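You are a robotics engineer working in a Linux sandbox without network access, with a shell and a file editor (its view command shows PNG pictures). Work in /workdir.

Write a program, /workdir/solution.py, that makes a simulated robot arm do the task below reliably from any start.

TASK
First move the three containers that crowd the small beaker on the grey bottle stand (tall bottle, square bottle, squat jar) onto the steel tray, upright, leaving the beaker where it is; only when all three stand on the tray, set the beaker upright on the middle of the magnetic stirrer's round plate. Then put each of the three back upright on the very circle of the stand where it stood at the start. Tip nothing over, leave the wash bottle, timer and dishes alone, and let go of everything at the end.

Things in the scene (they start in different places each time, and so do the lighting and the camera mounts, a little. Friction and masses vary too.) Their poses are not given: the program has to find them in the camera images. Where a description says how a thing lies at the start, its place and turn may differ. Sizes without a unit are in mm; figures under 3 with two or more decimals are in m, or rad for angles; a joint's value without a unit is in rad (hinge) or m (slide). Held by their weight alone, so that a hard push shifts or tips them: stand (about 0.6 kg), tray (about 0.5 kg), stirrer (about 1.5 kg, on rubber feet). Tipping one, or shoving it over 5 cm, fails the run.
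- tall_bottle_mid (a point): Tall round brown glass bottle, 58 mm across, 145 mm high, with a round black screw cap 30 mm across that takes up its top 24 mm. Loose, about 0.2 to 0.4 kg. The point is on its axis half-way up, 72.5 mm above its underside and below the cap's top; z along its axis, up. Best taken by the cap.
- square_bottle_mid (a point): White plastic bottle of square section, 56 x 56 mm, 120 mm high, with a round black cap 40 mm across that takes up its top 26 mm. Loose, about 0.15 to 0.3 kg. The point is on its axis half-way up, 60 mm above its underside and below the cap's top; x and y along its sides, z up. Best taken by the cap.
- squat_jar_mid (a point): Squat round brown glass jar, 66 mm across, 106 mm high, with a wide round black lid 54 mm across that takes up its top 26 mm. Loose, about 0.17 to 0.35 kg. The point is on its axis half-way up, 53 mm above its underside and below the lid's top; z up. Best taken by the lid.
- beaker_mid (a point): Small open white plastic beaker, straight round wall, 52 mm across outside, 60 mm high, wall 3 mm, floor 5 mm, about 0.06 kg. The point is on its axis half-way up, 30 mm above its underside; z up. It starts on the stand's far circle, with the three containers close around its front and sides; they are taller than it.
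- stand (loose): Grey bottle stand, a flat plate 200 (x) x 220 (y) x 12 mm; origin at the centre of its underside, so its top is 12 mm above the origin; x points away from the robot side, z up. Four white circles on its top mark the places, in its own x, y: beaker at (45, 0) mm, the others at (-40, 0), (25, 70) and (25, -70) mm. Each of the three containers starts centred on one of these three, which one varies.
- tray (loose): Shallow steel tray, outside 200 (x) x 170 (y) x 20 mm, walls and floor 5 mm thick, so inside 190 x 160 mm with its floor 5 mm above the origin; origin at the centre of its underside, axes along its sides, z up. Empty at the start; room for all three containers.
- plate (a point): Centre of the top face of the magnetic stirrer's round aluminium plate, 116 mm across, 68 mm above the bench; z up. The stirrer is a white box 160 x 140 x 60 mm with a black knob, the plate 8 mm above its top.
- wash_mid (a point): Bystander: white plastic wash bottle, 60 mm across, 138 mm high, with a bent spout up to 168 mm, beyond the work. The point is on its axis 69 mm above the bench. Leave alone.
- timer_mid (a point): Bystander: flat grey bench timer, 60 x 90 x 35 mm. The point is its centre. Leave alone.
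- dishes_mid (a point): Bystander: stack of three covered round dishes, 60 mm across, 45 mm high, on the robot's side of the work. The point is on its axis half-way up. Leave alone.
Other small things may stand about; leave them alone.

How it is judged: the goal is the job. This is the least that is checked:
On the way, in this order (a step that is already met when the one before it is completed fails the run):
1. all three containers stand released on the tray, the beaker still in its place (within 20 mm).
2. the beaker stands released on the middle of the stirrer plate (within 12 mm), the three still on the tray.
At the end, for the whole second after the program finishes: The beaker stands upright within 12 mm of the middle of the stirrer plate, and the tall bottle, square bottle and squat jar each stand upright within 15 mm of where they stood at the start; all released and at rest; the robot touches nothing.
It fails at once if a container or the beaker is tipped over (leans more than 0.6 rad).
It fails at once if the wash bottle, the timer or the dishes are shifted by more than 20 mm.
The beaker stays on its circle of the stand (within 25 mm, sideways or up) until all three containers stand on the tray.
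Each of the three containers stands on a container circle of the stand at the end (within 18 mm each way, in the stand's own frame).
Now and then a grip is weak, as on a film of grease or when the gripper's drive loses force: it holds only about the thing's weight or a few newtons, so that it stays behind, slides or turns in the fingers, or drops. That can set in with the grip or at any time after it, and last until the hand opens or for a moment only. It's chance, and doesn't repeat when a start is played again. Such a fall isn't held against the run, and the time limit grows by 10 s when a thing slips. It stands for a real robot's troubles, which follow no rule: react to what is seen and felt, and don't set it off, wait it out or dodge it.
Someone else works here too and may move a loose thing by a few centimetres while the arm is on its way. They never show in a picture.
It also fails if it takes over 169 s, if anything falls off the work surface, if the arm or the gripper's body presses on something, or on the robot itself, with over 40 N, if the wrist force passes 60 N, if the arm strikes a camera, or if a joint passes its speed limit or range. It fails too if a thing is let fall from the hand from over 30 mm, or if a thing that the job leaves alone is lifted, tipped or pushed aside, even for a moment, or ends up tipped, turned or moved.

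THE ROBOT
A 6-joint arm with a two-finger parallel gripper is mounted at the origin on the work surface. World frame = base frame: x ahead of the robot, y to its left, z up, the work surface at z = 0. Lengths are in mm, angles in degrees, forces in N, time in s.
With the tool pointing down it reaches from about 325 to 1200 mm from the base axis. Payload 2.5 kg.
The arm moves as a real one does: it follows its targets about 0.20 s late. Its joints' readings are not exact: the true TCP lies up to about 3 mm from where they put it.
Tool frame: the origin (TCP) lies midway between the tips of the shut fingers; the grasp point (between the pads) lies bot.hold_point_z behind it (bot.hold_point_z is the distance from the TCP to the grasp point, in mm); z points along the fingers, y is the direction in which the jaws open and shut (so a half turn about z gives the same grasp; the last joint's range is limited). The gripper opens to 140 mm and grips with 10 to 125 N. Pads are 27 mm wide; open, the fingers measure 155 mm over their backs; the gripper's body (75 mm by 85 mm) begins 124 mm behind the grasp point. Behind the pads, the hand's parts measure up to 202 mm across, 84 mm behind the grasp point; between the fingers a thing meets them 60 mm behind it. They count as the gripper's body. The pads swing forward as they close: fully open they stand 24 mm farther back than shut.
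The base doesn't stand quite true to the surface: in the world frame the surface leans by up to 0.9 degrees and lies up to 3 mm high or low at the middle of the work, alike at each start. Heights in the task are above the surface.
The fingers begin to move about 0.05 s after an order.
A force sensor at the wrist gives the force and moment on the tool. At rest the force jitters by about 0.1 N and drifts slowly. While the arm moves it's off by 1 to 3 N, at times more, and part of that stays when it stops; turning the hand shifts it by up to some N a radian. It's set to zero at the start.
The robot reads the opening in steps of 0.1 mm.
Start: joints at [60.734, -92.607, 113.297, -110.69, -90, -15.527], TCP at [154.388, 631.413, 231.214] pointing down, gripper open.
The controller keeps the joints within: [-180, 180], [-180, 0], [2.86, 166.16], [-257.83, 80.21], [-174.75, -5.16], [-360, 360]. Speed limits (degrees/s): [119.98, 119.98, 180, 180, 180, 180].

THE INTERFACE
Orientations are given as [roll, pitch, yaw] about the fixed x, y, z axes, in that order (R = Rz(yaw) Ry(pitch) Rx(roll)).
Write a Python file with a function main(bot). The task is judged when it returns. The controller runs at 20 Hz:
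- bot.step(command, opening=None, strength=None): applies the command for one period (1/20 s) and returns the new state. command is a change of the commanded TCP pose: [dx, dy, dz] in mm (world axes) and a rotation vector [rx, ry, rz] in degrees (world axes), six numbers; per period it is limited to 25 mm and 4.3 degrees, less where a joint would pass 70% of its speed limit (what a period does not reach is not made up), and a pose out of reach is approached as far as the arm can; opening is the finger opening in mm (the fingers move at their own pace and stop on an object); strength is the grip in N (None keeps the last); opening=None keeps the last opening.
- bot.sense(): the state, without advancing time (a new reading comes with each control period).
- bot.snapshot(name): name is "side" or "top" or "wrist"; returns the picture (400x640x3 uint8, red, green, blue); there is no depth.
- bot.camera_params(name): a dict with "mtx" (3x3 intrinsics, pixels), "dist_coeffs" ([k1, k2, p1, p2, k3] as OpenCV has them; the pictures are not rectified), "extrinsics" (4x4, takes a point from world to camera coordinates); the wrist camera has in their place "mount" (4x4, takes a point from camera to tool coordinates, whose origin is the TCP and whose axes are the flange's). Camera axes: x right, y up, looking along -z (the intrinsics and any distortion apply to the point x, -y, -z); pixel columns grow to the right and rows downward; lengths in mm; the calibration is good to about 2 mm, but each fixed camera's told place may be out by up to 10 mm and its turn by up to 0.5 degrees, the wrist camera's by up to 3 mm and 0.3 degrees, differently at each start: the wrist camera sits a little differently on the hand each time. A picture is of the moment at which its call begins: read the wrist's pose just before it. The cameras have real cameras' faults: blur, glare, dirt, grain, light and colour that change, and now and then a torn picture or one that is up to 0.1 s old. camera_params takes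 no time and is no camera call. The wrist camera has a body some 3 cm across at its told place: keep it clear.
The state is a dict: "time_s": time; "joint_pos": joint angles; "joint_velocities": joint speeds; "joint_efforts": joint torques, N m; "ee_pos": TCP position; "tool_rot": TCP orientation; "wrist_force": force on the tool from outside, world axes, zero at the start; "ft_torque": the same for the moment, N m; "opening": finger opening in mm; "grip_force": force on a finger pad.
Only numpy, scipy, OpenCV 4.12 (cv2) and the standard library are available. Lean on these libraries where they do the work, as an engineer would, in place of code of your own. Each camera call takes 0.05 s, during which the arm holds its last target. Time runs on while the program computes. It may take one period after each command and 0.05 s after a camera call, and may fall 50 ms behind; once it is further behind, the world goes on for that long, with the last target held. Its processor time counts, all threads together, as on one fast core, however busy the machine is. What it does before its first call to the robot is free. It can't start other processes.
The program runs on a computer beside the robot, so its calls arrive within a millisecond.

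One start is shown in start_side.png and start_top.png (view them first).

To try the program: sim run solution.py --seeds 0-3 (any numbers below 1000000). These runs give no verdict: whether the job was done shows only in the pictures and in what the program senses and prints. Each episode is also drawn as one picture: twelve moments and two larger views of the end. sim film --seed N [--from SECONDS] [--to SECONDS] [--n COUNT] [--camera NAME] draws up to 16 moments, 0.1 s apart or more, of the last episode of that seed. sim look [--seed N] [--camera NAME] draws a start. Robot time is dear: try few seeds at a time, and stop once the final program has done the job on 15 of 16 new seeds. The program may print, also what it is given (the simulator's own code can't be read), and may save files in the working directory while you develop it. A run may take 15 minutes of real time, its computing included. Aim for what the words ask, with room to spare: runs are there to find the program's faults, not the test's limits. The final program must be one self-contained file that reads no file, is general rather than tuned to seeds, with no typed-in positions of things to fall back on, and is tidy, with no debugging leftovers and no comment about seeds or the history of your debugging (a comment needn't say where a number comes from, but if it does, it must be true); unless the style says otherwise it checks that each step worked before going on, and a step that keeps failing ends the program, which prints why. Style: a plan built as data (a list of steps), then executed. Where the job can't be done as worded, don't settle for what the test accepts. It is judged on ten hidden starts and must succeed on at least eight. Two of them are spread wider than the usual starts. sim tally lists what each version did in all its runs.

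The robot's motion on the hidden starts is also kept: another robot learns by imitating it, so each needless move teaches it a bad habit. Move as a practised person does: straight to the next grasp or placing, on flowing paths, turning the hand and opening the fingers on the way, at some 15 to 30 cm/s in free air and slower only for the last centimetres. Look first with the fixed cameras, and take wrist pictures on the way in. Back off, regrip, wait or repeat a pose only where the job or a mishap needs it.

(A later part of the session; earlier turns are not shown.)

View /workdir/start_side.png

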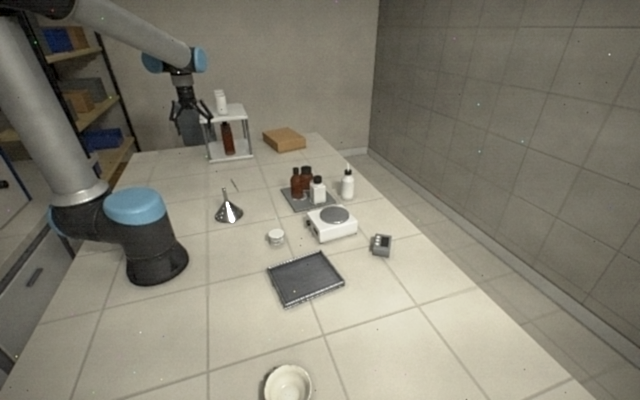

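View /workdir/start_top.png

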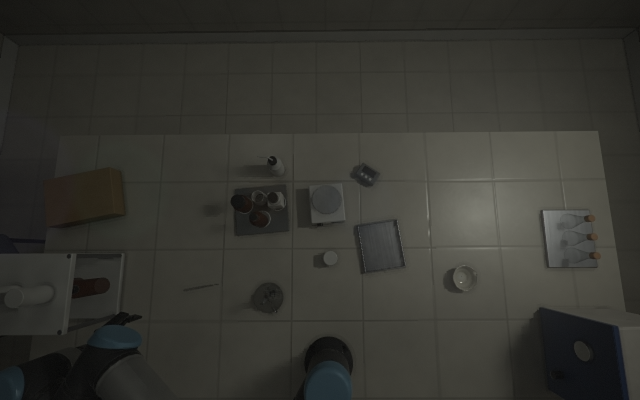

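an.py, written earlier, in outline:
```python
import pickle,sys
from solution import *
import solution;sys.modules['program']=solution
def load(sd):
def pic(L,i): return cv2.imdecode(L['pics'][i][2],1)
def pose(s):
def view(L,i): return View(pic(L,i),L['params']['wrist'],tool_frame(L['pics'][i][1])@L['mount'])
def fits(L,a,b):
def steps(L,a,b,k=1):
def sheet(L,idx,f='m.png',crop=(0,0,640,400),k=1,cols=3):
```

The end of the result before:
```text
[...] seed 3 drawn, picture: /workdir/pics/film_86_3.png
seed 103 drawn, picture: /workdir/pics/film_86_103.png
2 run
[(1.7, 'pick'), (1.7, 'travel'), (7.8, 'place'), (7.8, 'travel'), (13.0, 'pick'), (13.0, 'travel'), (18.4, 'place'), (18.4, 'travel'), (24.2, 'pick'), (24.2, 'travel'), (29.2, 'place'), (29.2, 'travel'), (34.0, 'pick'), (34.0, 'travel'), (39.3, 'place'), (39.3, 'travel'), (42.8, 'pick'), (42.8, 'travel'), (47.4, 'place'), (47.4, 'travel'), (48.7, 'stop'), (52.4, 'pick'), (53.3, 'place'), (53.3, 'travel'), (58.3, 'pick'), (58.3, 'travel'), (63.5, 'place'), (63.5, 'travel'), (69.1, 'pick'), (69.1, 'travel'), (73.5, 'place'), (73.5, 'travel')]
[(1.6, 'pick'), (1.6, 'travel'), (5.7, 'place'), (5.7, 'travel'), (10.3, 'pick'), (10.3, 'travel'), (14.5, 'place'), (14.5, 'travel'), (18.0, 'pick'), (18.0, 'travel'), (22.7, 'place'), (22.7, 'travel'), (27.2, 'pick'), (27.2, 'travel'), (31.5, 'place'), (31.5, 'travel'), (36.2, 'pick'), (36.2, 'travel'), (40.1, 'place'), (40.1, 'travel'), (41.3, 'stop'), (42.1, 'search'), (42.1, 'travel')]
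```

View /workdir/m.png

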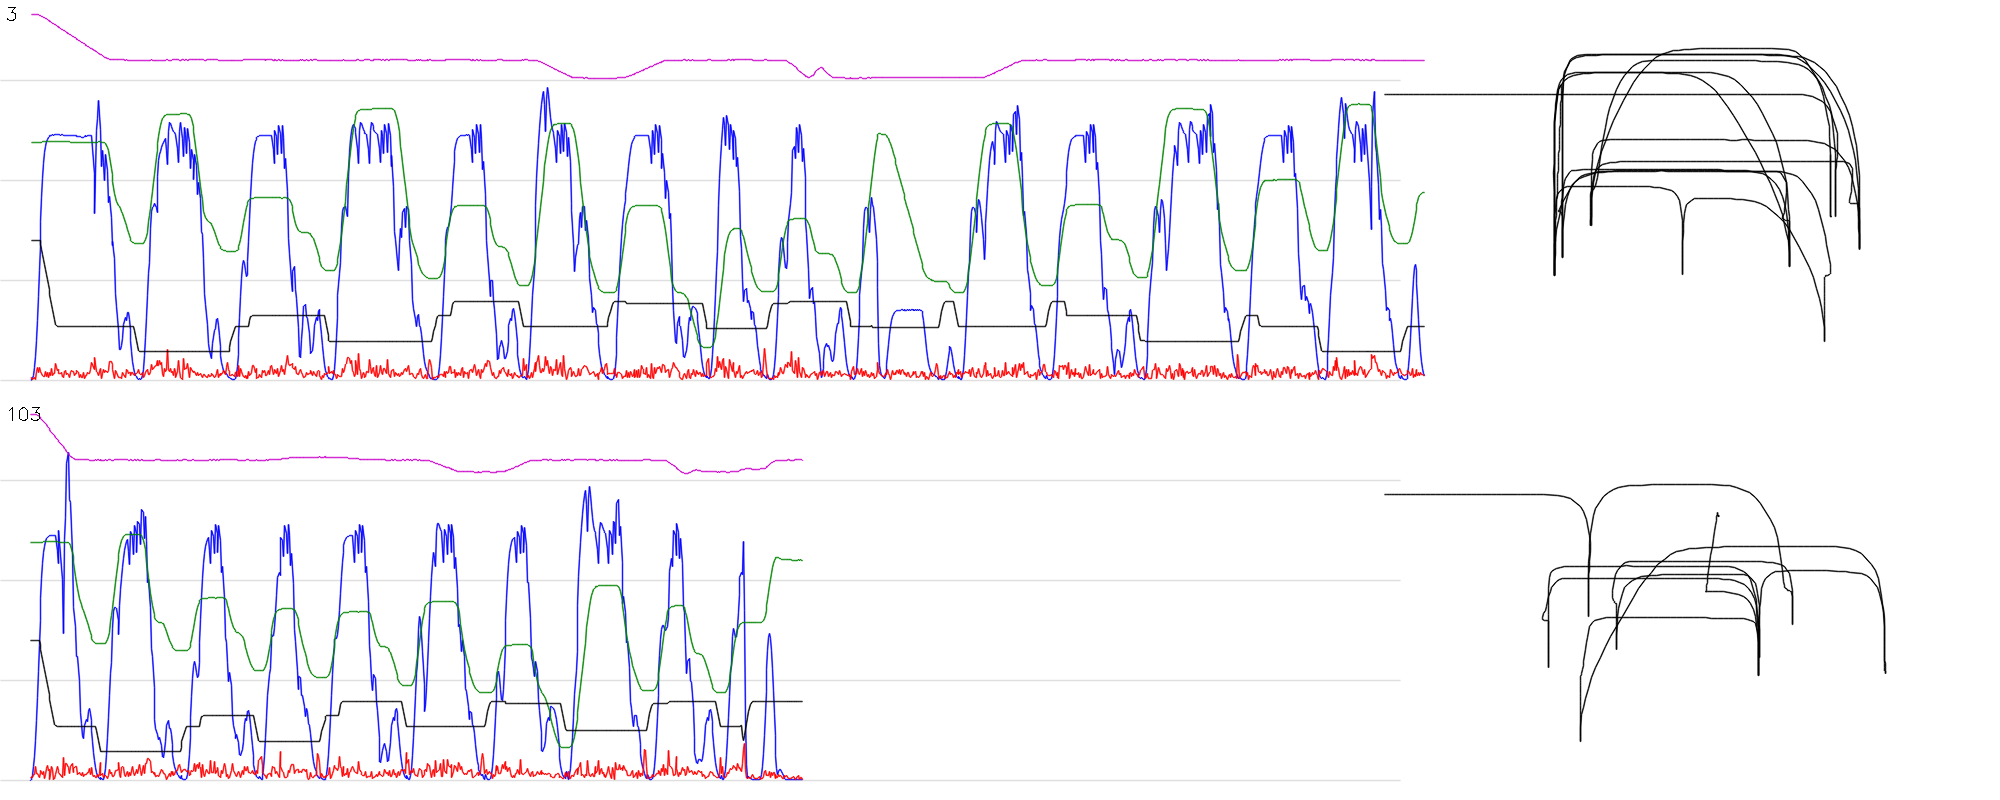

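```bash
cd /workdir; python3 -c "
from an import *
L=load(103);n=len(L['pics']);sheet(L,[n-13,n-8,n-1]);fits(L,41,50)"
```

View /workdir/m.png

```text
125 41.11 [444.4 -66.9 155.6 -17.6]
126 41.51 [446.6 -11.8 157.3 -15. ] | squat None q0.00 v0.00 15
127 41.61 [446.6 -12.1 157.3 -15. ] | squat None q0.00 v0.00 19
128 41.71 [446.5 -12.2 157.3 -15. ] | squat None q0.00 v0.00 19
129 41.81 [446.5 -12.3 157.3 -15. ] | squat None q0.00 v0.00 20
130 41.91 [446.5 -12.3 157.3 -15. ] | squat None q0.00 v0.00 16
131 42.01 [446.5 -12.3 157.3 -15. ] | squat None q0.00 v0.00 16
132 43.71 [445.9 -36.  220.1  -0. ] | squat None q0.00 v0.00 72
133 43.81 [445.9 -36.  220.    0. ] | squat None q0.00 v0.00 51
134 43.91 [445.9 -36.  220.   -0. ] | squat None q0.00 v0.00 51
135 44.01 [445.8 -36.  220.   -0. ] | squat None q0.00 v0.00 55
136 44.11 [445.8 -36.  220.   -0. ] | squat None q0.00 v0.00 51
137 44.21 [445.8 -36.  220.    0. ] | squat None q0.00 v0.00 52
```

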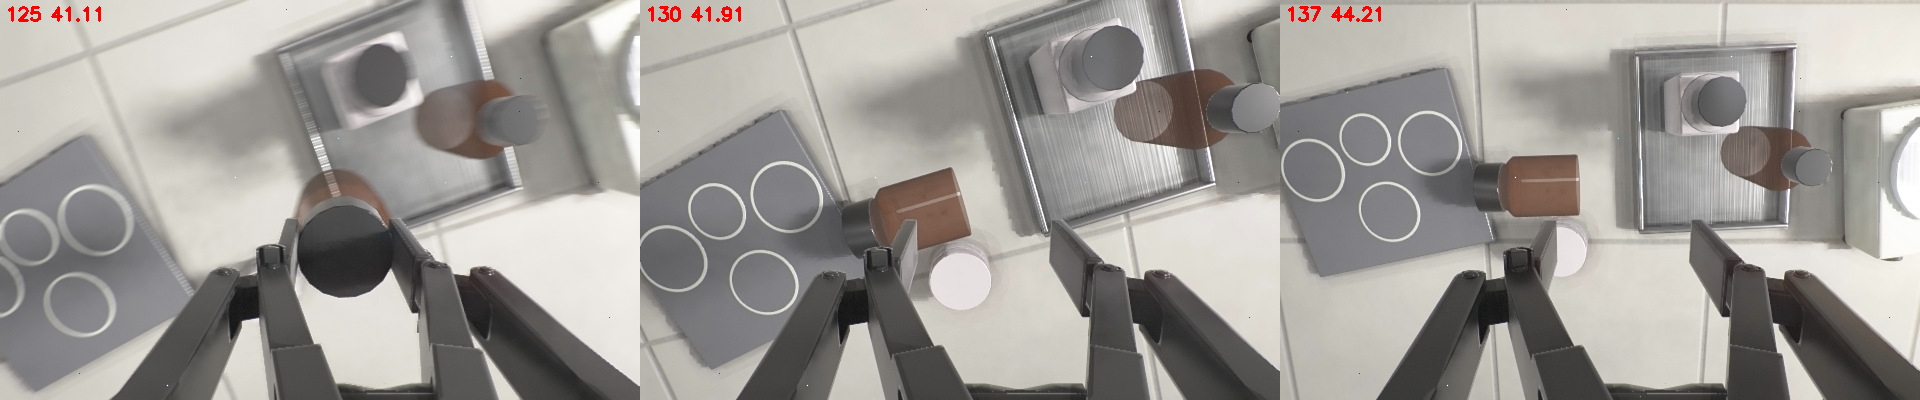

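```bash
cd /workdir; cat p1_vision.py p2_view.py p3_survey.py p4_motion.py p5_job.py > solution.py; wc -l solution.py; awk 'length>100{print FILENAME": "FNR": "length}' solution.py; sed -n 1,420p solution.py
```

```bash
cd /workdir; sed -n '590,$p' solution.py
```

```text
1179 solution.py
solution.py: 34: 101
solution.py: 245: 102
solution.py: 765: 102
"""Clear three containers off a stand, set the beaker on the stirrer, put the containers back.

Things are found by fitting their known outlines to the edges in a picture: first with the two
fixed cameras, then with the wrist camera on the way in to each grasp and placing.

Lengths are in mm, angles in degrees, times in s. A pose is [x, y, z, yaw] in the bench frame,
whose z = 0 is the work surface; a thing's z is that of its underside.
"""
import itertools
from collections import defaultdict, namedtuple
from dataclasses import dataclass

import cv2
import numpy as np
from scipy.optimize import least_squares
from scipy.signal import lfilter
from scipy.spatial.transform import Rotation


class Failure(Exception):
    """The job cannot go on."""


# ---------------------------------------------------------------------------------- geometry

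def transform(rotation, origin):
    matrix = np.eye(4)
    matrix[:3, :3], matrix[:3, 3] = rotation.as_matrix(), origin
    return matrix


# The work surface in the robot's base frame, measured by touching it with the fingertips.
BENCH = transform(Rotation.from_rotvec([-0.00588, -0.00805, 0.0]), [0.0, 0.0, -4.13])
# The wrist camera's lasting turn against its told mount, measured from the parallax in its pictures.
WRIST_TILT = Rotation.from_rotvec([0.3, 0.5, 0.0], degrees=True).as_matrix()


def turned(points, yaw):
    """Points (2D or 3D) turned about the vertical."""
    points = np.array(points, float)
    c, s = np.cos(np.radians(yaw)), np.sin(np.radians(yaw))
    points[..., :2] = points[..., :2] @ [[c, s], [-s, c]]
    return points


def placed(points, pose):
    """Points (2D or 3D) taken from the frame of a pose to the bench frame."""
    points = turned(points, pose[3])
    return points + pose[:points.shape[-1]]


def relative(xy, pose):
    """A place on the bench in the frame of a pose."""
    return turned(xy[:2] - pose[:2], -pose[3])


def apart(a, b):
    return float(np.hypot(a[0] - b[0], a[1] - b[1]))


def rings(*profile, at=(0, 0)):
    """Points on level circles, each given as (radius, height)."""
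    a = np.linspace(0, 2 * np.pi, 32, endpoint=False)
    return np.vstack([np.c_[at[0] + r * np.cos(a), at[1] + r * np.sin(a), np.full(32, z)]
                      for r, z in profile])


def corners(xs, ys, zs):
    return np.array(list(itertools.product(xs, ys, zs)), float)


def slab(length, width, *heights, x=0):
    return corners((x - length / 2, x + length / 2), (-width / 2, width / 2), heights)


# ------------------------------------------------------------------------------------ things

# How an outline looks from inside to outside: weights on the rise in brightness and in redness,
# and whether the sign of that rise counts.
DARK, LIGHT, EITHER = (1, 0, 1), (-1, 0, 1), (1, 0, 0)
FAINTLY_DARK, FAINTLY_LIGHT, FAINT = (1.6, 0, 1), (-1.6, 0, 1), (2.5, 0, 0)
BESIDE_SHADOW = (1.3, 0, 0)
BROWN, CAP_ON_BROWN = (0.4, -1.5, 1), (1, 1.5, 1)

# A convex part: its points, the look of its outline, how many places of the outline are
# examined, and whether it hides the parts listed after it.
Part = namedtuple("Part", "points look count hides", defaults=(False,))

CIRCLES = np.array([(-40.0, 0.0), (25.0, 70.0), (25.0, -70.0)])
BEAKER_CIRCLE = np.array([45.0, 0.0])

# Radii are as the pictures show them, a little under the nominal ones.
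SHAPES = {
    "tall bottle": [
        Part(rings((14.2, 145)), EITHER, 16),
        Part(rings((14.3, 121), (14.2, 145)), CAP_ON_BROWN, 32, True),
        Part(rings((27.4, 0), (28.3, 6), (28.3, 87), (24, 101), (15, 112)), BROWN, 40)],
    "square bottle": [
        Part(rings((19.5, 120)), DARK, 24),
        Part(rings((19, 94), (19.5, 120)), DARK, 40)],
    "squat jar": [
        Part(rings((26.4, 106)), EITHER, 16),
        Part(rings((26, 80), (26.4, 106)), CAP_ON_BROWN, 36, True),
        Part(rings((31.2, 0), (32.3, 6), (32.3, 68), (27, 78)), BROWN, 36)],
    "beaker": [
        Part(rings((25.8, 60)), FAINTLY_LIGHT, 24),
        Part(rings((22.7, 60)), FAINTLY_DARK, 24),
        Part(rings((25.3, 0), (25.8, 60)), FAINTLY_LIGHT, 48)],
    "stand": [Part(slab(199, 219, 0, 11), BESIDE_SHADOW, 48)] + [
        Part(rings((radius + side, 12), at=centre), look, 14)
        for centre, radius in [(BEAKER_CIRCLE, 28)] + [(circle, 35) for circle in CIRCLES]
        for side, look in ((-1.7, FAINTLY_DARK), (1.7, FAINTLY_LIGHT))],
    "tray": [
        Part(slab(200, 170, 0, 18), EITHER, 48),
        Part(slab(191, 161, 18), DARK, 48)],
    "stirrer": [
        Part(rings((57.5, 68)), FAINT, 56),
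        Part(slab(158, 138, 59, x=-11), FAINT, 32)],
    "wash bottle": [
        Part(rings((16, 120), (16, 138)), DARK, 24, True),
        Part(rings((30, 0), (30, 92), (16, 116)), EITHER, 24)],
}
# In the shade of the fingers the beaker's rim may look lighter or darker than what is around it.
SHADED_SHAPES = SHAPES | {"beaker": [part._replace(look=FAINT, count=count)
                                     for part, count in zip(SHAPES["beaker"], (32, 32, 24))]}

# Room taken up, as upright cylinders (x, y, radius, top) in the thing's own frame.
BULK = {
    "tall bottle": [(0, 0, 29, 112), (0, 0, 15, 145)],
    "square bottle": [(0, 0, 40, 86), (0, 0, 28, 94), (0, 0, 20, 120)],
    "squat jar": [(0, 0, 33, 80), (0, 0, 27, 106)],
    "beaker": [(0, 0, 26, 60)],
    "stirrer": [(x, y, 54, 68) for x in (-50, 30) for y in (-35, 35)],
    "wash bottle": [(0, 0, 58, 168)],  # the spout may point any way
}

RADII = {name: cylinders[0][2] for name, cylinders in BULK.items()}

# Width between the pads, height of the TCP above the underside, and force in N. Caps are held
# lightly, so that a container that lands early slides in the fingers instead of jamming; the
# beaker's faceted wall needs a firm, deep grip.
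Grip = namedtuple("Grip", "width height force")
GRIPS = {
    "tall bottle": Grip(30, 124, 15),
    "square bottle": Grip(40, 97, 15),
    "squat jar": Grip(54, 82, 15),
    "beaker": Grip(52, 20, 30),
}
CONTAINERS = ("tall bottle", "square bottle", "squat jar")
SUPPORTS = {"stand": 12.0, "tray": 5.0, "stirrer": 68.0}  # height of what things stand on
FOOTPRINTS = {"stand": (100, 110), "tray": (95, 80), "stirrer": (70, 70)}  # half sizes
NEARBY = 48.0  # how far from its last place a thing is looked for
JAW_ROOM = 24.0  # how much wider than the thing the fingers open

# Places on the tray that leave some 14 mm between the containers and to the walls.
TRAY_PLACES = {"tall bottle": (12, 37), "square bottle": (-41, -26), "squat jar": (48, -33)}


def solid(name, pose):
    """Points whose hull covers a standing thing."""
    profile = [(r, z) for _, _, r, top in BULK[name] for z in (0, top)]
    return placed(rings(*profile)[::2], pose)


def pad_setback(opening):
    """How far the pads' tips stand behind the TCP."""
    return 24.0 * (opening / 140.0) ** 2.4


def hand_solids(opening):
    """Convex solids in the tool frame that cover the hand as the wrist camera sees it."""
    half, tip = opening / 2, -pad_setback(opening)
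    finger = [corners((-14.5, 14.5), (half - 0.5, half + 9), (tip + 1, tip - 70)),
              np.vstack([corners((-18, 18), (half + 1, half + 36), (tip - 64,)),
                         corners((-18, 15), (8, 60), (-150,))])]
    body = corners((-38, 12), (-43, 43), (-143,))
    return [part * (1, side, 1) for part in finger for side in (-1, 1)] + [body]


# ------------------------------------------------------------------------------------ vision

# A fitted pose, the share of the visible outline that lies on edges, and the share that is visible.
Fit = namedtuple("Fit", "pose quality visible")
Outline = namedtuple("Outline", "points pixels normals looks")
NO_FIT = Fit(None, 0.0, 0.0)


def better(fit, other):
    """The other fit if it is clearly the better one."""
    return other if other.quality > fit.quality + 0.03 and other.visible > 0.25 else fit


class View:
    """One picture with its camera; finds shapes in it."""

    def __init__(self, picture, params, camera_pose, blur=0.8, shapes=SHAPES):
        self.shapes = shapes
        self.matrix, self.distortion = params["mtx"], params["dist_coeffs"]
        self.to_camera = np.diag([1.0, -1.0, -1.0, 1.0]) @ np.linalg.inv(camera_pose)
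        self.eye = camera_pose[:3, 3]
        logs = cv2.log(cv2.GaussianBlur(picture.astype(np.float32), (0, 0), blur) + 6)
        tones = cv2.transform(logs, np.float32([[0.33, 0.34, 0.33], [1, -0.5, -0.5]]))
        self.slopes = cv2.merge([cv2.Sobel(tones, -1, 1, 0, scale=1 / 8),
                                 cv2.Sobel(tones, -1, 0, 1, scale=1 / 8)])
        self.faint = max(0.035, 3 * float(np.median(np.abs(self.slopes[::8, ::8, 0]))))
        self.hide([])

    def project(self, points):
        """Pixels of bench points, in an array of any shape."""
        q = points @ self.to_camera[:3, :3].T + self.to_camera[:3, 3]
        xy = q[..., :2] / np.maximum(q[..., 2:], 20)
        k1, k2, _, _, k3 = self.distortion
        r2 = np.minimum((xy * xy).sum(-1, keepdims=True), 1.2)
        xy = xy * (1 + r2 * (k1 + r2 * (k2 + r2 * k3)))
        return xy * self.matrix.diagonal()[:2] + self.matrix[:2, 2]

    def hide(self, solids):
        """Ignore the parts of the picture that these convex solids cover."""
        mask = np.pad(np.ones(np.subtract(self.slopes.shape[:2], 6), np.uint8), 3)
        for solid in solids:
            hull = cv2.convexHull(np.rint(self.project(solid)).astype(np.int32))
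            cv2.fillConvexPoly(mask, hull, 0)
        self.mask = cv2.erode(mask, np.ones((3, 3), np.uint8))
        self.open_slopes = cv2.copyTo(self.slopes, self.mask)

    def outline(self, shape, pose):
        """Evenly spaced places on the outline of a shape, with their outward normals."""
        found, covers = [], []
        for part in shape:
            points = placed(part.points, pose)
            pixels = self.project(points).astype(np.float32)
            loop = cv2.convexHull(pixels, returnPoints=False).ravel()
            loop = np.r_[loop, loop[0]]
            sides = np.diff(pixels[loop], axis=0)
            lengths = np.linalg.norm(sides, axis=1) + 1e-6
            ends = np.cumsum(lengths)
            along = (np.arange(part.count) + 0.5) / part.count * ends[-1]
            side = np.searchsorted(ends, along)
            share = ((ends[side] - along) / lengths[side])[:, None]
            spots = points[loop[side]] * share + points[loop[side + 1]] * (1 - share)
            at = self.project(spots)
            normals = sides[side][:, ::-1] * (1, -1) / lengths[side, None]
            keep = [all(cv2.pointPolygonTest(cover, tuple(p), True) < -1.5 for cover in covers)
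                    for p in at]
            found.append([a[keep] for a in (spots, at, normals, np.tile(part.look, (part.count, 1)))])
            if part.hides:
                covers.append(pixels[loop])
        return Outline(*(np.vstack(column) for column in zip(*found)))

    def edges(self, outline, pixels):
        """Strength and clearness (-1 to 1) of the expected edge at pixels[place, trial]."""
        slopes = cv2.remap(self.open_slopes, pixels.astype(np.float32), None, cv2.INTER_LINEAR)
        (nx, ny), (bright, red, signed) = outline.normals.T, outline.looks.T
        weights = np.array([[bright * nx, red * nx, bright * ny, red * ny],
                            [-bright * ny, -red * ny, bright * nx, red * nx]], np.float32)
        both = slopes @ weights.transpose(2, 1, 0)
        across, along = both[..., 0], both[..., 1]
        across = np.where(signed[:, None] > 0, across, np.abs(across))
        return across, across * np.abs(across) / (across ** 2 + 4 * along ** 2 + self.faint ** 2)

    def motion(self, outline, pose):
        """Pixels that each place moves per unit of x, y, z and yaw: [place, pixel axis, unit]."""
        moved = [outline.points + step for step in np.eye(3)]
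        moved.append(turned(outline.points - pose[:3], 1.0) + pose[:3])
        return np.stack([self.project(points) - outline.pixels for points in moved], -1)

    def scores(self, shape, pose, shifts):
        """How well a shape matches the picture at each of many small shifts from a pose."""
        outline = self.outline(shape, pose)
        motion = self.motion(outline, pose)[..., :shifts.shape[1]].transpose(0, 2, 1)
        pixels = np.float32(shifts) @ np.float32(motion) + np.float32(outline.pixels[:, None])
        return self.edges(outline, pixels)[1].mean(0)

    def search(self, shape, pose, reach, turns=(0,), stride=2.0):
        """The best (score, pose) on a grid around a pose; the stride is in pixels."""
        distance = np.linalg.norm(placed(shape[0].points, pose).mean(0) - self.eye)
        count = int(np.ceil(reach * self.matrix[0, 0] / distance / stride))
        axis = np.linspace(-reach, reach, 2 * count + 1)
        shifts = np.dstack(np.meshgrid(axis, axis)).reshape(-1, 2)
        scores = np.array([self.scores(shape, pose + (0, 0, 0, turn), shifts) for turn in turns])
        turn, shift = np.unravel_index(scores.argmax(), scores.shape)
        return float(scores.max()), pose + (*shifts[shift], 0, turns[turn])

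    def refine(self, shape, pose, free):
        """Pull a shape onto the nearest edges by changing the free entries of its pose."""
        pose, free = pose.copy(), list(free)
        for span in (4.0, 2.5, 1.5):
            outline = self.outline(shape, pose)
            offsets = np.arange(-span, span + 0.1, 0.25)
            strength, clearness = self.edges(
                outline, outline.pixels[:, None] + outline.normals[:, None] * offsets[:, None])
            merit = np.maximum(strength, 0) * np.maximum(clearness, 0)
            peak = (merit * (1 - 0.5 * (offsets / span) ** 2)).argmax(1)
            weight = np.maximum(clearness[np.arange(len(peak)), peak], 0)
            if (weight > 0.3).sum() < 8:
                return NO_FIT
            near = merit * (np.abs(offsets - offsets[peak, None]) < 1.1)
            gaps = near @ offsets / (near.sum(1) + 1e-9)
            rates = np.einsum("pa,pau->pu", outline.normals, self.motion(outline, pose))[:, free]
            rates, gaps = rates * weight[:, None], gaps * weight
            pose[free] += least_squares(lambda d: rates @ d - gaps, np.zeros(len(free)),
                                        lambda d: rates.copy(), loss="cauchy", f_scale=span / 4,
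                                        max_nfev=6).x
        return self.judge(shape, pose)

    def judge(self, shape, pose):
        outline = self.outline(shape, pose)
        pixels = outline.pixels[:, None] + outline.normals[:, None] * np.c_[[-0.7, 0, 0.7]]
        seen = cv2.remap(self.mask, outline.pixels[:, None].astype(np.float32), None,
                         cv2.INTER_NEAREST).ravel() > 0
        if not seen.any():
            return NO_FIT
        clearness = np.maximum(self.edges(outline, pixels)[1].max(1), 0)
        return Fit(pose, float(clearness[seen].mean()), float(seen.mean()))

    def find(self, name, pose, reach, turns=(0,), stride=2.0):
        """Search for a standing thing around a pose and fit it."""
        _, pose = self.search(self.shapes[name], pose, reach, turns, stride)
        return self.refine(self.shapes[name], pose, (0, 1, 3) if name in SUPPORTS else (0, 1))

    def find_height(self, name, pose):
        """Fit a held thing that may have slid down from a pose."""
        shifts = np.outer(np.arange(-22, 4.1, 0.7), (0, 0, 1))
        slide = shifts[self.scores(self.shapes[name], pose, shifts).argmax()]
        return self.refine(self.shapes[name], pose + (*slide, 0), (2,))


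def fixed_view(params, pictures):
    return View(np.median(pictures, axis=0), params,
                np.linalg.inv(params["extrinsics"] @ BENCH), blur=0.6)


def tool_frame(state):
    """Tool to bench."""
    turn = Rotation.from_euler("xyz", state["tool_rot"], degrees=True)
    return np.linalg.inv(BENCH) @ transform(turn, state["ee_pos"])


# What a fixed camera, at some 4 mm a pixel, can make out of the things on the bench.
FAR_SHAPES = {
    "stand": [Part(slab(200, 220, 0, 12), DARK, 40)],
    "tray": [Part(slab(202, 172, 0, 20), DARK, 40)],
    "stirrer": [Part(rings((58, 68)), EITHER, 24), Part(slab(160, 140, 60, x=-10), EITHER, 24)],
    "wash bottle": SHAPES["wash bottle"],
}


def sightings(views, name, turns, count=4):
    """The likeliest (score, pose) of a thing anywhere in the arm's reach, best first."""
    top, side = views
    shape = FAR_SHAPES[name]
    tiles = [top.search(shape, np.array([x, y, 0.0, 0.0]), 75, turns, stride=1.7)
             for x in np.arange(380, 831, 150) for y in np.arange(-525, 526, 150)]
    found = []
    for _, pose in sorted(tiles, key=lambda tile: -tile[0]):
        if len(found) < count and all(apart(pose, other) > 60 for _, other in found):
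            score, pose = top.search(shape, pose, 8, (-4, -2, 0, 2, 4), stride=0.5)
            found.append((score + side.search(shape, pose, 28, stride=0.7)[0], pose))
    return sorted(found, key=lambda sighting: -sighting[0])


def survey(views):
    """Poses of the things on the bench, from the two fixed cameras."""
    turns = np.arange(-40, 41, 8)
    options = [sightings(views, name, turns) for name in ("stand", "tray", "stirrer")]
    options.append(sightings(views, "wash bottle", (0,), 8))
    layouts = [layout for layout in itertools.product(*options)
               if all(apart(a[1], b[1]) > 125 for a, b in itertools.combinations(layout, 2))]
    if not layouts:
        raise Failure("the fixed cameras do not show the stand, the tray and the stirrer")
    layout = max(layouts, key=lambda layout: sum(score for score, _ in layout))
    return {name: pose for name, (_, pose) in zip(FAR_SHAPES, layout)}


def identify(views, stand):
    """Where each container stands in the stand's frame, and the circle that it belongs to."""
    turns = np.arange(-2, 2.1, 0.5)
    stands = [view.search(FAR_SHAPES["stand"], stand, reach, turns, stride=0.4)[1]
              for view, reach in zip(views, (5, 28))]

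    def sighting(name, circle):
        """Best joint score in both cameras, each taken relative to the stand as it sees it."""
        axis = np.arange(-48, 48.1, 1.5)
        spots = np.dstack(np.meshgrid(axis, axis)).reshape(-1, 2)
        spots = spots[np.linalg.norm(spots, axis=1) < 48]
        scores = 0
        for view, frame, weight in zip(views, stands, (1.0, 0.6)):
            pose = np.r_[placed(circle, frame), SUPPORTS["stand"], 0]
            scores += weight * view.scores(SHAPES[name], pose, turned(spots, frame[3]))
        return scores.max(), circle + spots[scores.argmax()]

    seen = {name: [sighting(name, circle) for circle in CIRCLES] for name in CONTAINERS}
    order = max(itertools.permutations(range(3)),
                key=lambda order: sum(seen[name][i][0] for name, i in zip(CONTAINERS, order)))
    return {name: (seen[name][i][1], CIRCLES[i]) for name, i in zip(CONTAINERS, order)}


def wrist_mount(params, pictures, opening):
    """The wrist camera's mount, corrected by where the pads appear in its pictures."""
    mount = params["mount"].copy()
    mount[:3, :3] = WRIST_TILT @ mount[:3, :3]
    view = View(np.median(pictures, axis=0), params, mount)
    tip = -pad_setback(opening)
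    pads = [Part(corners((-13.5, 13.5), (side * opening / 2, side * (opening / 2 + 6.5)),
                         (tip, tip - 56)), DARK, 90) for side in (-1, 1)]
    view.hide([corners((-30, 16), (side * 60, side * 120), (tip - 46, -150)) for side in (-1, 1)])
    fit = view.refine(pads, view.search(pads, np.zeros(4), 4, stride=1)[1], (0, 1, 2))
    if fit.quality > 0.6 and np.abs(fit.pose).max() < 8:
        mount[:3, 3] -= fit.pose[:3]
    return mount


# ------------------------------------------------------------------------------------ motion

PERIOD = 0.05
UP = np.array([0.0, 0.0, 1.0, 0.0])
LEVEL = np.array([1.0, 1.0, 0.0, 1.0])

Pace = namedtuple("Pace", "speed ramp")
CROSS, RISE, SINK, CLOSE_IN = Pace(245, 0.65), Pace(170, 0.5), Pace(170, 0.5), Pace(70, 0.4)
```

```text
    return [start, nearest, goal]


def route(arm, goal, clearance):
    """Strokes that rise, cross and sink to a goal, overlapping as far as there is room."""
    start, margin, shaft = arm.goal, 14.0, 3.0
    legs = list(itertools.pairwise(waypoints(start, goal)))
    line = np.vstack([np.linspace(a, b, 120) for a, b in legs])
    arch = goal[2] + min(35, 0.25 * apart(start, goal))
    top = max(start[2], arch, clearance.heights(line, margin, shaft).max() + 10)
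    rise = Stroke.by((top - start[2]) * UP, arm.now, RISE)
    for begin in np.arange(arm.now, max(arm.end, rise.end) + 0.3, PERIOD):
        strokes = [rise]
        for a, b in legs:
            strokes.append(Stroke.by((b - a) * LEVEL, begin, CROSS))
            begin += strokes[-1].duration
        if not clearance.blocked(arm.forecast(strokes), margin, shaft):
            break
    sink, crossed = Stroke.by((goal[2] - top) * UP, 0.0, SINK), strokes[-1].end
    for begin in np.arange(max(arm.now, crossed + 0.3 - sink.end), crossed + 0.5, PERIOD):
        sink = sink._replace(start=begin)
        if not clearance.blocked(arm.forecast([*strokes, sink]), margin, shaft):
            break
    return [*strokes, sink]


# ------------------------------------------------------------------------------------- scene

# A thing as one wrist picture showed it, with the spread in mm to be expected of that.
Sighting = namedtuple("Sighting", "time pose spread")


class Track:
    """The sightings of one thing. Single pictures may be torn or late, so a pose is believed only
    once two in a row agree on it."""

    def __init__(self):
        self.agreed, self.odd, self.in_doubt = [], None, False

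    def estimate(self, now):
        spreads = np.array([seen.spread + 0.1 * (now - seen.time) for seen in self.agreed])
        pose = np.average([seen.pose for seen in self.agreed], 0, spreads ** -3)
        return Sighting(now, pose, spreads.min())

    def add(self, new):
        """Whether the sighting is accepted."""
        def agrees(other):
            return other is not None and apart(other.pose, new.pose) < 1 + other.spread + new.spread

        known = self.estimate(new.time) if self.agreed else None
        moved = known is None or apart(known.pose, new.pose) > 1 + 3 * new.spread
        if agrees(known):
            self.agreed.append(new)
        elif moved and agrees(self.odd):
            self.agreed = [self.odd, new]
        else:
            self.odd, self.in_doubt = new, known is None or apart(known.pose, new.pose) > 12
            return False
        self.odd, self.in_doubt = None, False
        return True


class Scene:
    """Where things are believed to stand, kept up to date with the wrist camera."""

    def __init__(self, bot):
        self.bot = bot
        params = {name: bot.camera_params(name) for name in ("top", "side", "wrist")}
        pictures = {name: [bot.snapshot(name) for _ in range(3)] for name in params}
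        self.wrist = params["wrist"]
        self.mount = wrist_mount(self.wrist, pictures["wrist"], bot.sense()["opening"])
        views = [fixed_view(params[name], pictures[name]) for name in ("top", "side")]
        self.poses = survey(views)
        self.starts = identify(views, self.poses["stand"])
        for name, (spot, _) in self.starts.items():
            self.poses[name] = self.on("stand", spot)
        self.poses["beaker"] = self.on("stand", BEAKER_CIRCLE)
        self.start_readings = {name: [] for name in CONTAINERS}
        self.untouched = set(CONTAINERS)
        self.tracks = defaultdict(Track)

    def on(self, support, spot):
        """The pose of a thing that stands at a spot in a support's frame."""
        return np.r_[placed(spot, self.poses[support]), SUPPORTS[support], 0.0]

    def support_at(self, xy):
        for name, half_size in FOOTPRINTS.items():
            if (np.abs(relative(xy, self.poses[name])) < half_size).all():
                return name
        return None

    def standing_at(self, xy):
        return np.r_[xy[:2], SUPPORTS.get(self.support_at(xy), 0.0), 0.0]

    def around(self, pose):
        """What matters for a grasp or a placing at a pose, supports first."""
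        return [name for name in (*SUPPORTS, *GRIPS, "wash bottle") if name in self.poses
                and apart(self.poses[name], pose) < (130 if name in SUPPORTS else 170)]

    def cylinders(self, without=None):
        return [(*placed((x, y), pose), radius, pose[2] + top) for name, pose in self.poses.items()
                if name != without for x, y, radius, top in BULK.get(name, ())]

    def picture(self, arm):
        """Take a wrist picture; returns it with the solids of the hand that cover part of it."""
        arm.read(self.bot.sense())
        frame = tool_frame(arm.state)
        beaker = self.poses.get("beaker", arm.pose)
        shaded = apart(beaker, arm.pose) < 10 and arm.pose[2] < beaker[2] + 55
        view = View(self.bot.snapshot("wrist"), self.wrist, frame @ self.mount,
                    shapes=SHADED_SHAPES if shaded else SHAPES)
        return view, [points @ frame[:3, :3].T + frame[:3, 3]
                      for points in hand_solids(arm.state["opening"])]

    def locate(self, view, covers, name, reach):
        """Fit a thing where it was. Look further if it is not there, or if a reach is given."""
        view.hide(covers + [solid(other, self.poses[other]) for other in GRIPS
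                            if other != name and other in self.poses])
        pose = self.poses[name]
        if view.judge(SHAPES[name], pose).visible < 0.25 and reach <= NEARBY:
            return NO_FIT
        fit = view.find(name, pose, 5, stride=1.5)
        if reach or fit.quality < 0.6:
            fit = better(fit, view.find(name, pose, reach or NEARBY, stride=3))
        if name in SUPPORTS and reach and fit.quality < 0.55:
            fit = better(fit, view.find(name, pose, reach, (-12, -8, -4, 4, 8, 12), stride=4))
        if name in GRIPS and reach > NEARBY and fit.quality:
            ground = self.standing_at(fit.pose)
            fit = view.find(name, ground, 2 + abs(ground[2] - pose[2]) / 2)
        if fit.visible < 0.25 or fit.quality < (0.52 if apart(fit.pose, pose) < 6 else 0.6):
            return NO_FIT
        return fit

    def update(self, view, covers, reaches, arm):
        """Follow things in a picture."""
        seen = {}
        for name, reach in reaches.items():
            pose = self.locate(view, covers, name, reach).pose
            if pose is None:
                continue
            aside = apart(pose, arm.pose)
            smear = np.hypot(*arm.velocity[:2]) + abs(arm.velocity[2]) * (0.2 + aside / 250)
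            seen[name] = Sighting(arm.now, pose, 0.5 + 0.015 * smear + 0.006 * aside)
            first = not any(track.agreed for track in self.tracks.values())
            if self.tracks[name].add(seen[name]):
                self.believe(name, self.tracks[name].estimate(arm.now).pose, first)
        if "stand" in seen:
            for name in self.untouched & set(seen):
                spot = relative(seen[name].pose, seen["stand"].pose)
                if apart(spot, self.starts[name][0]) < 10:
                    self.start_readings[name].append((spot, seen[name].spread ** -3))

    def believe(self, name, pose, first):
        """Take a new pose. The very first one takes the fixed cameras' error out of all the
        others too, and a support that has been moved takes along what stands on it."""
        old = self.poses[name]
        for other, there in self.poses.items():
            if first and apart(old, pose) < 20:
                self.poses[other] = there + (pose - old) * (1, 1, 0, 0)
            elif other in GRIPS and apart(old, pose) > 12 and self.support_at(there) == name:
                self.poses[other] = np.r_[placed(relative(there, old), pose), there[2:]]
                self.tracks.pop(other, None)
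        self.poses[name] = pose

    def fresh(self, name, since):
        """Whether a thing's pose has been confirmed since a time, and not put in doubt again."""
        track = self.tracks[name]
        return bool(track.agreed) and track.agreed[-1].time >= since and not track.in_doubt

    def forget(self, name):
        del self.poses[name]
        self.tracks.pop(name, None)
        self.untouched.discard(name)

    def start_of(self, name):
        """Where a container stood at the start and the centre of its circle, in the stand's frame."""
        spot, circle = self.starts[name]
        if self.start_readings[name]:
            spots, weights = zip(*self.start_readings[name])
            spot = np.average(spots, 0, weights)
        return spot, circle


def home_margin(spots, start, circle):
    """By how much spots are within 15 mm of the start and 18 mm each way of the circle's centre."""
    return np.minimum(15 - np.linalg.norm(spots - start, axis=-1),
                      18 - np.abs(spots - circle).max(-1))


def home_spot(start, circle):
    """The circle's centre or, for a container that began well off it, the spot nearest to the
    centre that is also close enough to where it began. None if there is no such spot."""
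    axis = np.arange(-18, 18.1, 0.25)
    spots = circle + np.dstack(np.meshgrid(axis, axis)).reshape(-1, 2)
    margins = home_margin(spots, start, circle)
    if margins.max() < 0:
        return None
    spots = spots[margins >= min(margins.max(), 3.5)]
    return spots[np.linalg.norm(spots - circle, axis=1).argmin()]


# --------------------------------------------------------------------------------------- job

Put = namedtuple("Put", "thing support")
Check = namedtuple("Check", "puts")

TO_TRAY = [Put(name, "tray") for name in CONTAINERS]  # tallest first, which frees the hand's way
TO_PLATE = [Put("beaker", "stirrer")]
TO_STAND = [Put(name, "stand") for name in reversed(CONTAINERS)]
PLAN = [*TO_TRAY, Check(TO_TRAY), *TO_PLATE, *TO_STAND, Check(TO_PLATE + TO_STAND)]

TRIES = 5
LOOK_EVERY = 0.2


class Mishap(Exception):
    """A try at a step went wrong; another may work."""


class NotSeen(Mishap):
    def __init__(self, name):
        super().__init__(f"the {name} is not where it was expected")
        self.name = name


class Slipping(Mishap):
    """The grip gives way while the thing is still over the place it was taken from."""


class Dropped(Mishap):
    """The fingers have closed on nothing."""


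@dataclass
class Load:
    """The thing in the hand."""
    name: str
    origin: np.ndarray  # where it stood
    offset: np.ndarray  # of its underside from the TCP, in the frame of the hand's pose
    slid: float = 0.0  # how far down the fingers
    misreading: float = 0.0  # the slide that the picture showed when there was none
    weak_periods: int = 0
    lifting: bool = True  # still over its origin
    alarmed: bool = False  # a weak grip has been noticed

    def pose(self, hand):
        return np.r_[placed(self.offset, hand), 0.0] - self.slid * UP

    def seen_slide(self, view, hand):
        """How far down the fingers a picture shows it, or as far as before if that is unclear."""
        pose = self.pose(hand)
        fit = view.find_height(self.name, pose)
        if fit.quality < 0.55:
            return self.slid
        return self.slid + pose[2] - fit.pose[2] - self.misreading


class Job:
    def __init__(self, bot):
        self.scene = Scene(bot)
        self.arm = Arm(bot)
        self.load = None
        self.last_look = -np.inf
        self.tray_spots, self.home_spots = self.tray_layout(), {}

    def run(self, plan):
        for step in plan:
            if isinstance(step, Put):
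                self.put(step)
            else:
                self.check(step)
        highest = max(top for *_, top in self.scene.cylinders())
        self.arm.add((highest + 20 - self.arm.goal[2]) * UP, RISE)
        self.arm.finish()

    # -- where things belong

    def tray_layout(self):
        """The tray's places, mirrored to keep the first bottle out of the way of the other two
        and the lowest grasp away from the wash bottle."""
        poses = self.scene.poses
        wash, stand = (relative(poses[name], poses["tray"]) for name in ("wash bottle", "stand"))
        shunned = stand if np.linalg.norm(wash) > 200 else -wash
        mirror = -np.copysign(1, (wash[0], shunned[1]))
        return {name: mirror * spot for name, spot in TRAY_PLACES.items()}

    def tray_spot(self, name):
        """A container's place on the tray, or the roomiest spot if another has got in the way."""
        poses = self.scene.poses
        grid = np.mgrid[-66:67:3, -51:52:3].reshape(2, -1).T
        spots = np.vstack([self.tray_spots[name], grid])
        room = (FOOTPRINTS["tray"] - np.abs(spots)).min(1)
        for other in set(CONTAINERS) & set(poses) - {name}:
            distances = np.linalg.norm(spots - relative(poses[other], poses["tray"]), axis=1)
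            room = np.minimum(room, distances - RADII[other])
        if room[0] < RADII[name] + 4:
            self.tray_spots[name] = spots[room.argmax()]
        return self.tray_spots[name]

    def home(self, name):
        if name not in self.home_spots:
            start, circle = self.scene.start_of(name)
            spot = home_spot(start, circle)
            if spot is None or apart(spot, circle) > 1:
                print(f"The {name} began {apart(start, circle):.0f} mm off its circle's centre; "
                      + ("no spot is near enough to both, so it goes on the centre." if spot is None
                         else f"it goes back {apart(spot, circle):.0f} mm off it."))
            self.home_spots[name] = circle if spot is None else spot
        return self.home_spots[name]

    def spot(self, step):
        """Where a step puts its thing, in the support's frame."""
        if step.support == "tray":
            return self.tray_spot(step.thing)
        return self.home(step.thing) if step.support == "stand" else np.zeros(2)

    def met(self, step, slack=0.0):
        """Whether a step's thing was last seen standing where the step puts it."""
        pose = self.scene.poses.get(step.thing)
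        if pose is None or abs(pose[2] - SUPPORTS[step.support]) > 3:
            return False
        spot = relative(pose, self.scene.poses[step.support])
        if step.support == "tray":
            return bool((FOOTPRINTS["tray"] - np.abs(spot) > 26 - slack).all())
        wanted = self.spot(step)
        if step.support == "stand":
            reached, best = home_margin(np.array([spot, wanted]), *self.scene.start_of(step.thing))
            if best >= 0 and reached < min(1.5, best - 1.5) - slack:
                return False
        return apart(spot, wanted) < 7 + slack

    # -- steps

    def put(self, step):
        mishap = None
        for _ in range(TRIES):
            try:
                if mishap:
                    self.recover(mishap)
                if not self.met(step):
                    if not self.load:
                        self.pick(step.thing)
                    self.place(step)
                if self.met(step):
                    return
                raise Mishap(f"the {step.thing} came to stand off its place")
            except Mishap as error:
                mishap = error
                print(f"At {self.arm.now:.1f} s {mishap}.")
        raise Failure(f"could not put the {step.thing} on the {step.support}: {mishap}")

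    def check(self, check):
        """Do again any of the steps whose result has been upset since."""
        for _ in range(TRIES):
            unmet = [step for step in check.puts if not self.met(step, slack=1.5)]
            if not unmet:
                return
            print(f"At {self.arm.now:.1f} s the {unmet[0].thing} is no longer in its place.")
            self.put(unmet[0])
        raise Failure(f"the {unmet[0].thing} does not stay on the {unmet[0].support}")

    def pick(self, name):
        arm, scene, grip = self.arm, self.scene, GRIPS[name]
        opening = grip.width + JAW_ROOM

        def grasp_pose():
            pose = scene.poses[name] + grip.height * UP
            pose[3] = Clearance(scene.cylinders(name), opening).best_yaw(pose)
            return pose

        overlap = BULK[name][-1][3] - grip.height
        change = (grasp_pose() - arm.goal) * (1, 1, 1, 0)
        if scene.fresh(name, arm.now - 0.5) and np.hypot(*change[:2]) < 6 and change[2] > -60:
            arm.add(change, CLOSE_IN)  # a regrip: the fingers are there already
        else:
            self.approach(name, grasp_pose, opening, above=overlap + 15, look_until=overlap + 6)
        free, deadline = arm.state["wrist_force"][2], arm.end + 0.6
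        while arm.now < deadline and np.abs(arm.pose - arm.goal).max() > 2.5:
            self.tick()
            if arm.state["wrist_force"][2] - free > 8:
                arm.halt()
                arm.origin = arm.origin + 10 * UP
                raise NotSeen(name)
        arm.jaw_goal, arm.strength = grip.width - 15, grip.force
        deadline = arm.now + 1.0
        while arm.now < deadline and arm.state["grip_force"] < 0.7 * grip.force:
            self.tick()
        if abs(arm.state["opening"] - grip.width) > 5:
            arm.jaw_goal = opening
            arm.finish()
            raise NotSeen(name)
        self.take_stock(name)

    def take_stock(self, name):
        """See how a thing sits in the fingers that have just closed on it."""
        arm, scene = self.arm, self.scene
        origin = scene.poses[name]
        scene.forget(name)
        view, covers = scene.picture(arm)
        view.hide(covers)
        fit = view.find(name, np.r_[arm.pose[:2], origin[2:]], 4, stride=1)
        offset = relative(fit.pose, arm.pose) if fit.quality > 0.5 else (0, 0)
        self.load = Load(name, origin, np.r_[offset, origin[2] - arm.pose[2]])
        self.load.misreading = self.load.seen_slide(view, arm.pose)
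        self.last_look = arm.now + PERIOD

    def place(self, step):
        opening = GRIPS[step.thing].width + JAW_ROOM

        def release_pose():
            spot = self.scene.on(step.support, self.spot(step))
            pose = spot + GRIPS[step.thing].height * UP
            hand = np.r_[0, 0, 0, Clearance(self.scene.cylinders(), opening).best_yaw(pose)]
            short = 3.5 if self.load.alarmed else 1.2
            return spot - self.load.pose(hand) + hand + short * UP

        self.approach(step.support, release_pose, opening, above=27, look_until=15)
        self.land(SUPPORTS[step.support])
        self.release()

    def recover(self, mishap):
        """Get back to where every thing is either held or seen standing."""
        arm, scene, load = self.arm, self.scene, self.load
        if isinstance(mishap, Slipping):
            arm.stop()
            for _ in range(6):
                self.tick()
            self.look({})
            change = (load.origin - load.pose(arm.goal)) * (1, 1, 1, 0)
            arm.add(change + min(2, -change[2]) * UP, CLOSE_IN)
            self.land(load.origin[2])
            self.release()
        elif isinstance(mishap, Dropped):
            self.load = None
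            arm.stop()
            if arm.velocity[2] < 0:
                arm.origin = arm.origin + 10 * UP  # keep off its top
            arm.jaw_goal = GRIPS[load.name].width + JAW_ROOM
            scene.poses[load.name] = load.origin if load.lifting else scene.standing_at(arm.pose)
            arm.finish()
            if not self.watch(load.name, NEARBY):
                self.search(load.name)
        elif isinstance(mishap, NotSeen):
            self.search(mishap.name)

    # -- sensing

    def tick(self):
        """One control period, minding the grip."""
        arm, load = self.arm, self.load
        arm.tick()
        if not load:
            return
        grip = GRIPS[load.name]
        if arm.state["opening"] < grip.width - 7:
            raise Dropped(f"the {load.name} slipped out of the fingers")
        weak = arm.state["grip_force"] < 0.5 * grip.force
        load.weak_periods = load.weak_periods + 1 if weak else 0
        load.lifting = load.lifting and apart(arm.pose, load.origin) < 10
        if not load.alarmed and (load.weak_periods >= 3 or load.slid > 3):
            load.alarmed = True
            if load.lifting:
                raise Slipping(f"the {load.name} slides in the fingers")
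            print(f"At {arm.now:.1f} s the grip on the {load.name} gives way; squeezing harder.")
            arm.strength = grip.force + 25

    def look(self, reaches):
        """One wrist picture: follows the thing in the hand, and others to within a reach."""
        arm, load = self.arm, self.load
        view, covers = self.scene.picture(arm)
        self.last_look = arm.now
        if load:
            view.hide(covers)
            slide = load.seen_slide(view, arm.pose)
            if abs(slide - load.slid) > 2:
                load.slid = max(slide, 0.0)
            covers = covers + [solid(load.name, load.pose(arm.pose))]
        self.scene.update(view, covers, reaches, arm)

    def watch(self, name, reach):
        """Take pictures until two agree on where a thing stands."""
        since = self.arm.now
        for _ in range(6):
            self.look({name: reach})
            if self.scene.fresh(name, since):
                return True
            self.tick()
        return False

    def search(self, name):
        """Look for a thing from above the place where it was last believed to be."""
        arm = self.arm
        vantage = np.r_[self.scene.poses[name][:2], 270 if self.load else 220, 0]
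        arm.travel(vantage, self.clearance(arm.opening))
        end = arm.end + 0.3
        while arm.now < end:
            self.tick()
        if not self.watch(name, 140):
            raise Failure(f"the {name} is not to be seen standing upright near where it was")

    # -- moves

    def clearance(self, opening):
        load = self.load
        hanging = load and (RADII[load.name], load.slid - load.offset[2])
        return Clearance(self.scene.cylinders(), opening, hanging)

    def approach(self, target, final_pose, opening, above, look_until):
        """Travel to a pose, steering by pictures of the target taken on the way. The descent
        from just above it follows without a stop if the pictures agree by then. Returns with the
        last millimetres still under way."""
        arm, scene = self.arm, self.scene
        start, goal = arm.pose, final_pose()
        seen_from_close = scene.fresh(target, arm.now - 0.5) and apart(start, goal) < 150
        widest = max(opening, min(arm.state["opening"], 80))
        arm.travel(goal + above * UP, self.clearance(widest))
        descending, deadline = False, arm.end + 4
        while not descending or arm.pose[2] > goal[2] + look_until:
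            distance, waited = apart(arm.pose, goal), arm.now - self.last_look + 0.01
            if not self.load and (apart(arm.pose, start) > 15 or distance < 15):
                arm.jaw_goal = opening
            if distance < 240 and waited > LOOK_EVERY:
                self.look(dict.fromkeys(scene.around(goal), 0) | {target: NEARBY})
                new = final_pose()
                if descending or abs(new[3] - goal[3]) <= 10:
                    new[3] = goal[3]
                change, goal = new - goal, new
                if descending and np.hypot(*change[:2]) > 5:
                    arm.stop()
                    arm.travel(goal + above * UP, self.clearance(widest))
                    descending = False
                else:
                    arm.nudge(change)
                    if not descending and self.clearance(widest).blocked(arm.forecast(), 5, 6):
                        arm.travel(goal + above * UP, self.clearance(widest))
            elif self.load and waited > (2 if self.load.lifting else 3) * LOOK_EVERY:
                self.look({})
            left = arm.command(arm.now) - arm.goal
            arriving = np.hypot(*left[:2]) < 3 and -3 < left[2] < 20 and abs(left[3]) < 2
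            sure = scene.fresh(target, 0 if seen_from_close else arm.now - 0.7)
            if not descending and arriving and sure and distance < 20:
                arm.add(-above * UP, CLOSE_IN)
                descending = True
            if arm.now > deadline + 2 * descending:
                raise NotSeen(target)
            self.tick()

    def land(self, level):
        """Let the descent run out and creep on until the thing in the hand is felt to stand."""
        arm, load = self.arm, self.load
        arm.strokes.append(Stroke.by(-8 * UP, max(arm.now, arm.end - 0.15), CREEP))
        forces = [arm.state["wrist_force"][2]]
        while arm.end > arm.now:
            self.tick()
            force, gap = arm.state["wrist_force"][2], load.pose(arm.pose)[2] - level
            if force - np.median(forces[-12:]) > (2 if gap < 2.5 else 4.5):
                break
            forces.append(force)
        arm.halt()
        if load.pose(arm.pose)[2] > level + 5:
            self.tick()
            self.look({})
            if load.pose(arm.pose)[2] > level + 5:
                raise Mishap(f"the {load.name} met something on the way down")

    def release(self):
        """Open the fingers and see where the thing then stands."""
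        arm, load = self.arm, self.load
        self.load = None
        self.scene.poses[load.name] = self.scene.standing_at(load.pose(arm.pose))
        arm.jaw_goal = GRIPS[load.name].width + JAW_ROOM
        deadline = arm.now + 1.5
        while arm.now < deadline and arm.state["opening"] < GRIPS[load.name].width + 7:
            self.tick()
        if not self.watch(load.name, 0):
            raise NotSeen(load.name)


def main(bot):
    cv2.setNumThreads(1)
    job = None
    try:
        job = Job(bot)
        job.run(PLAN)
        print("Done: the beaker is on the stirrer and the three containers are back on the stand.")
    except Failure as failure:
        print(f"Stopped: {failure}.")
        if job:
            job.arm.brake()
            job.arm.finish()
```

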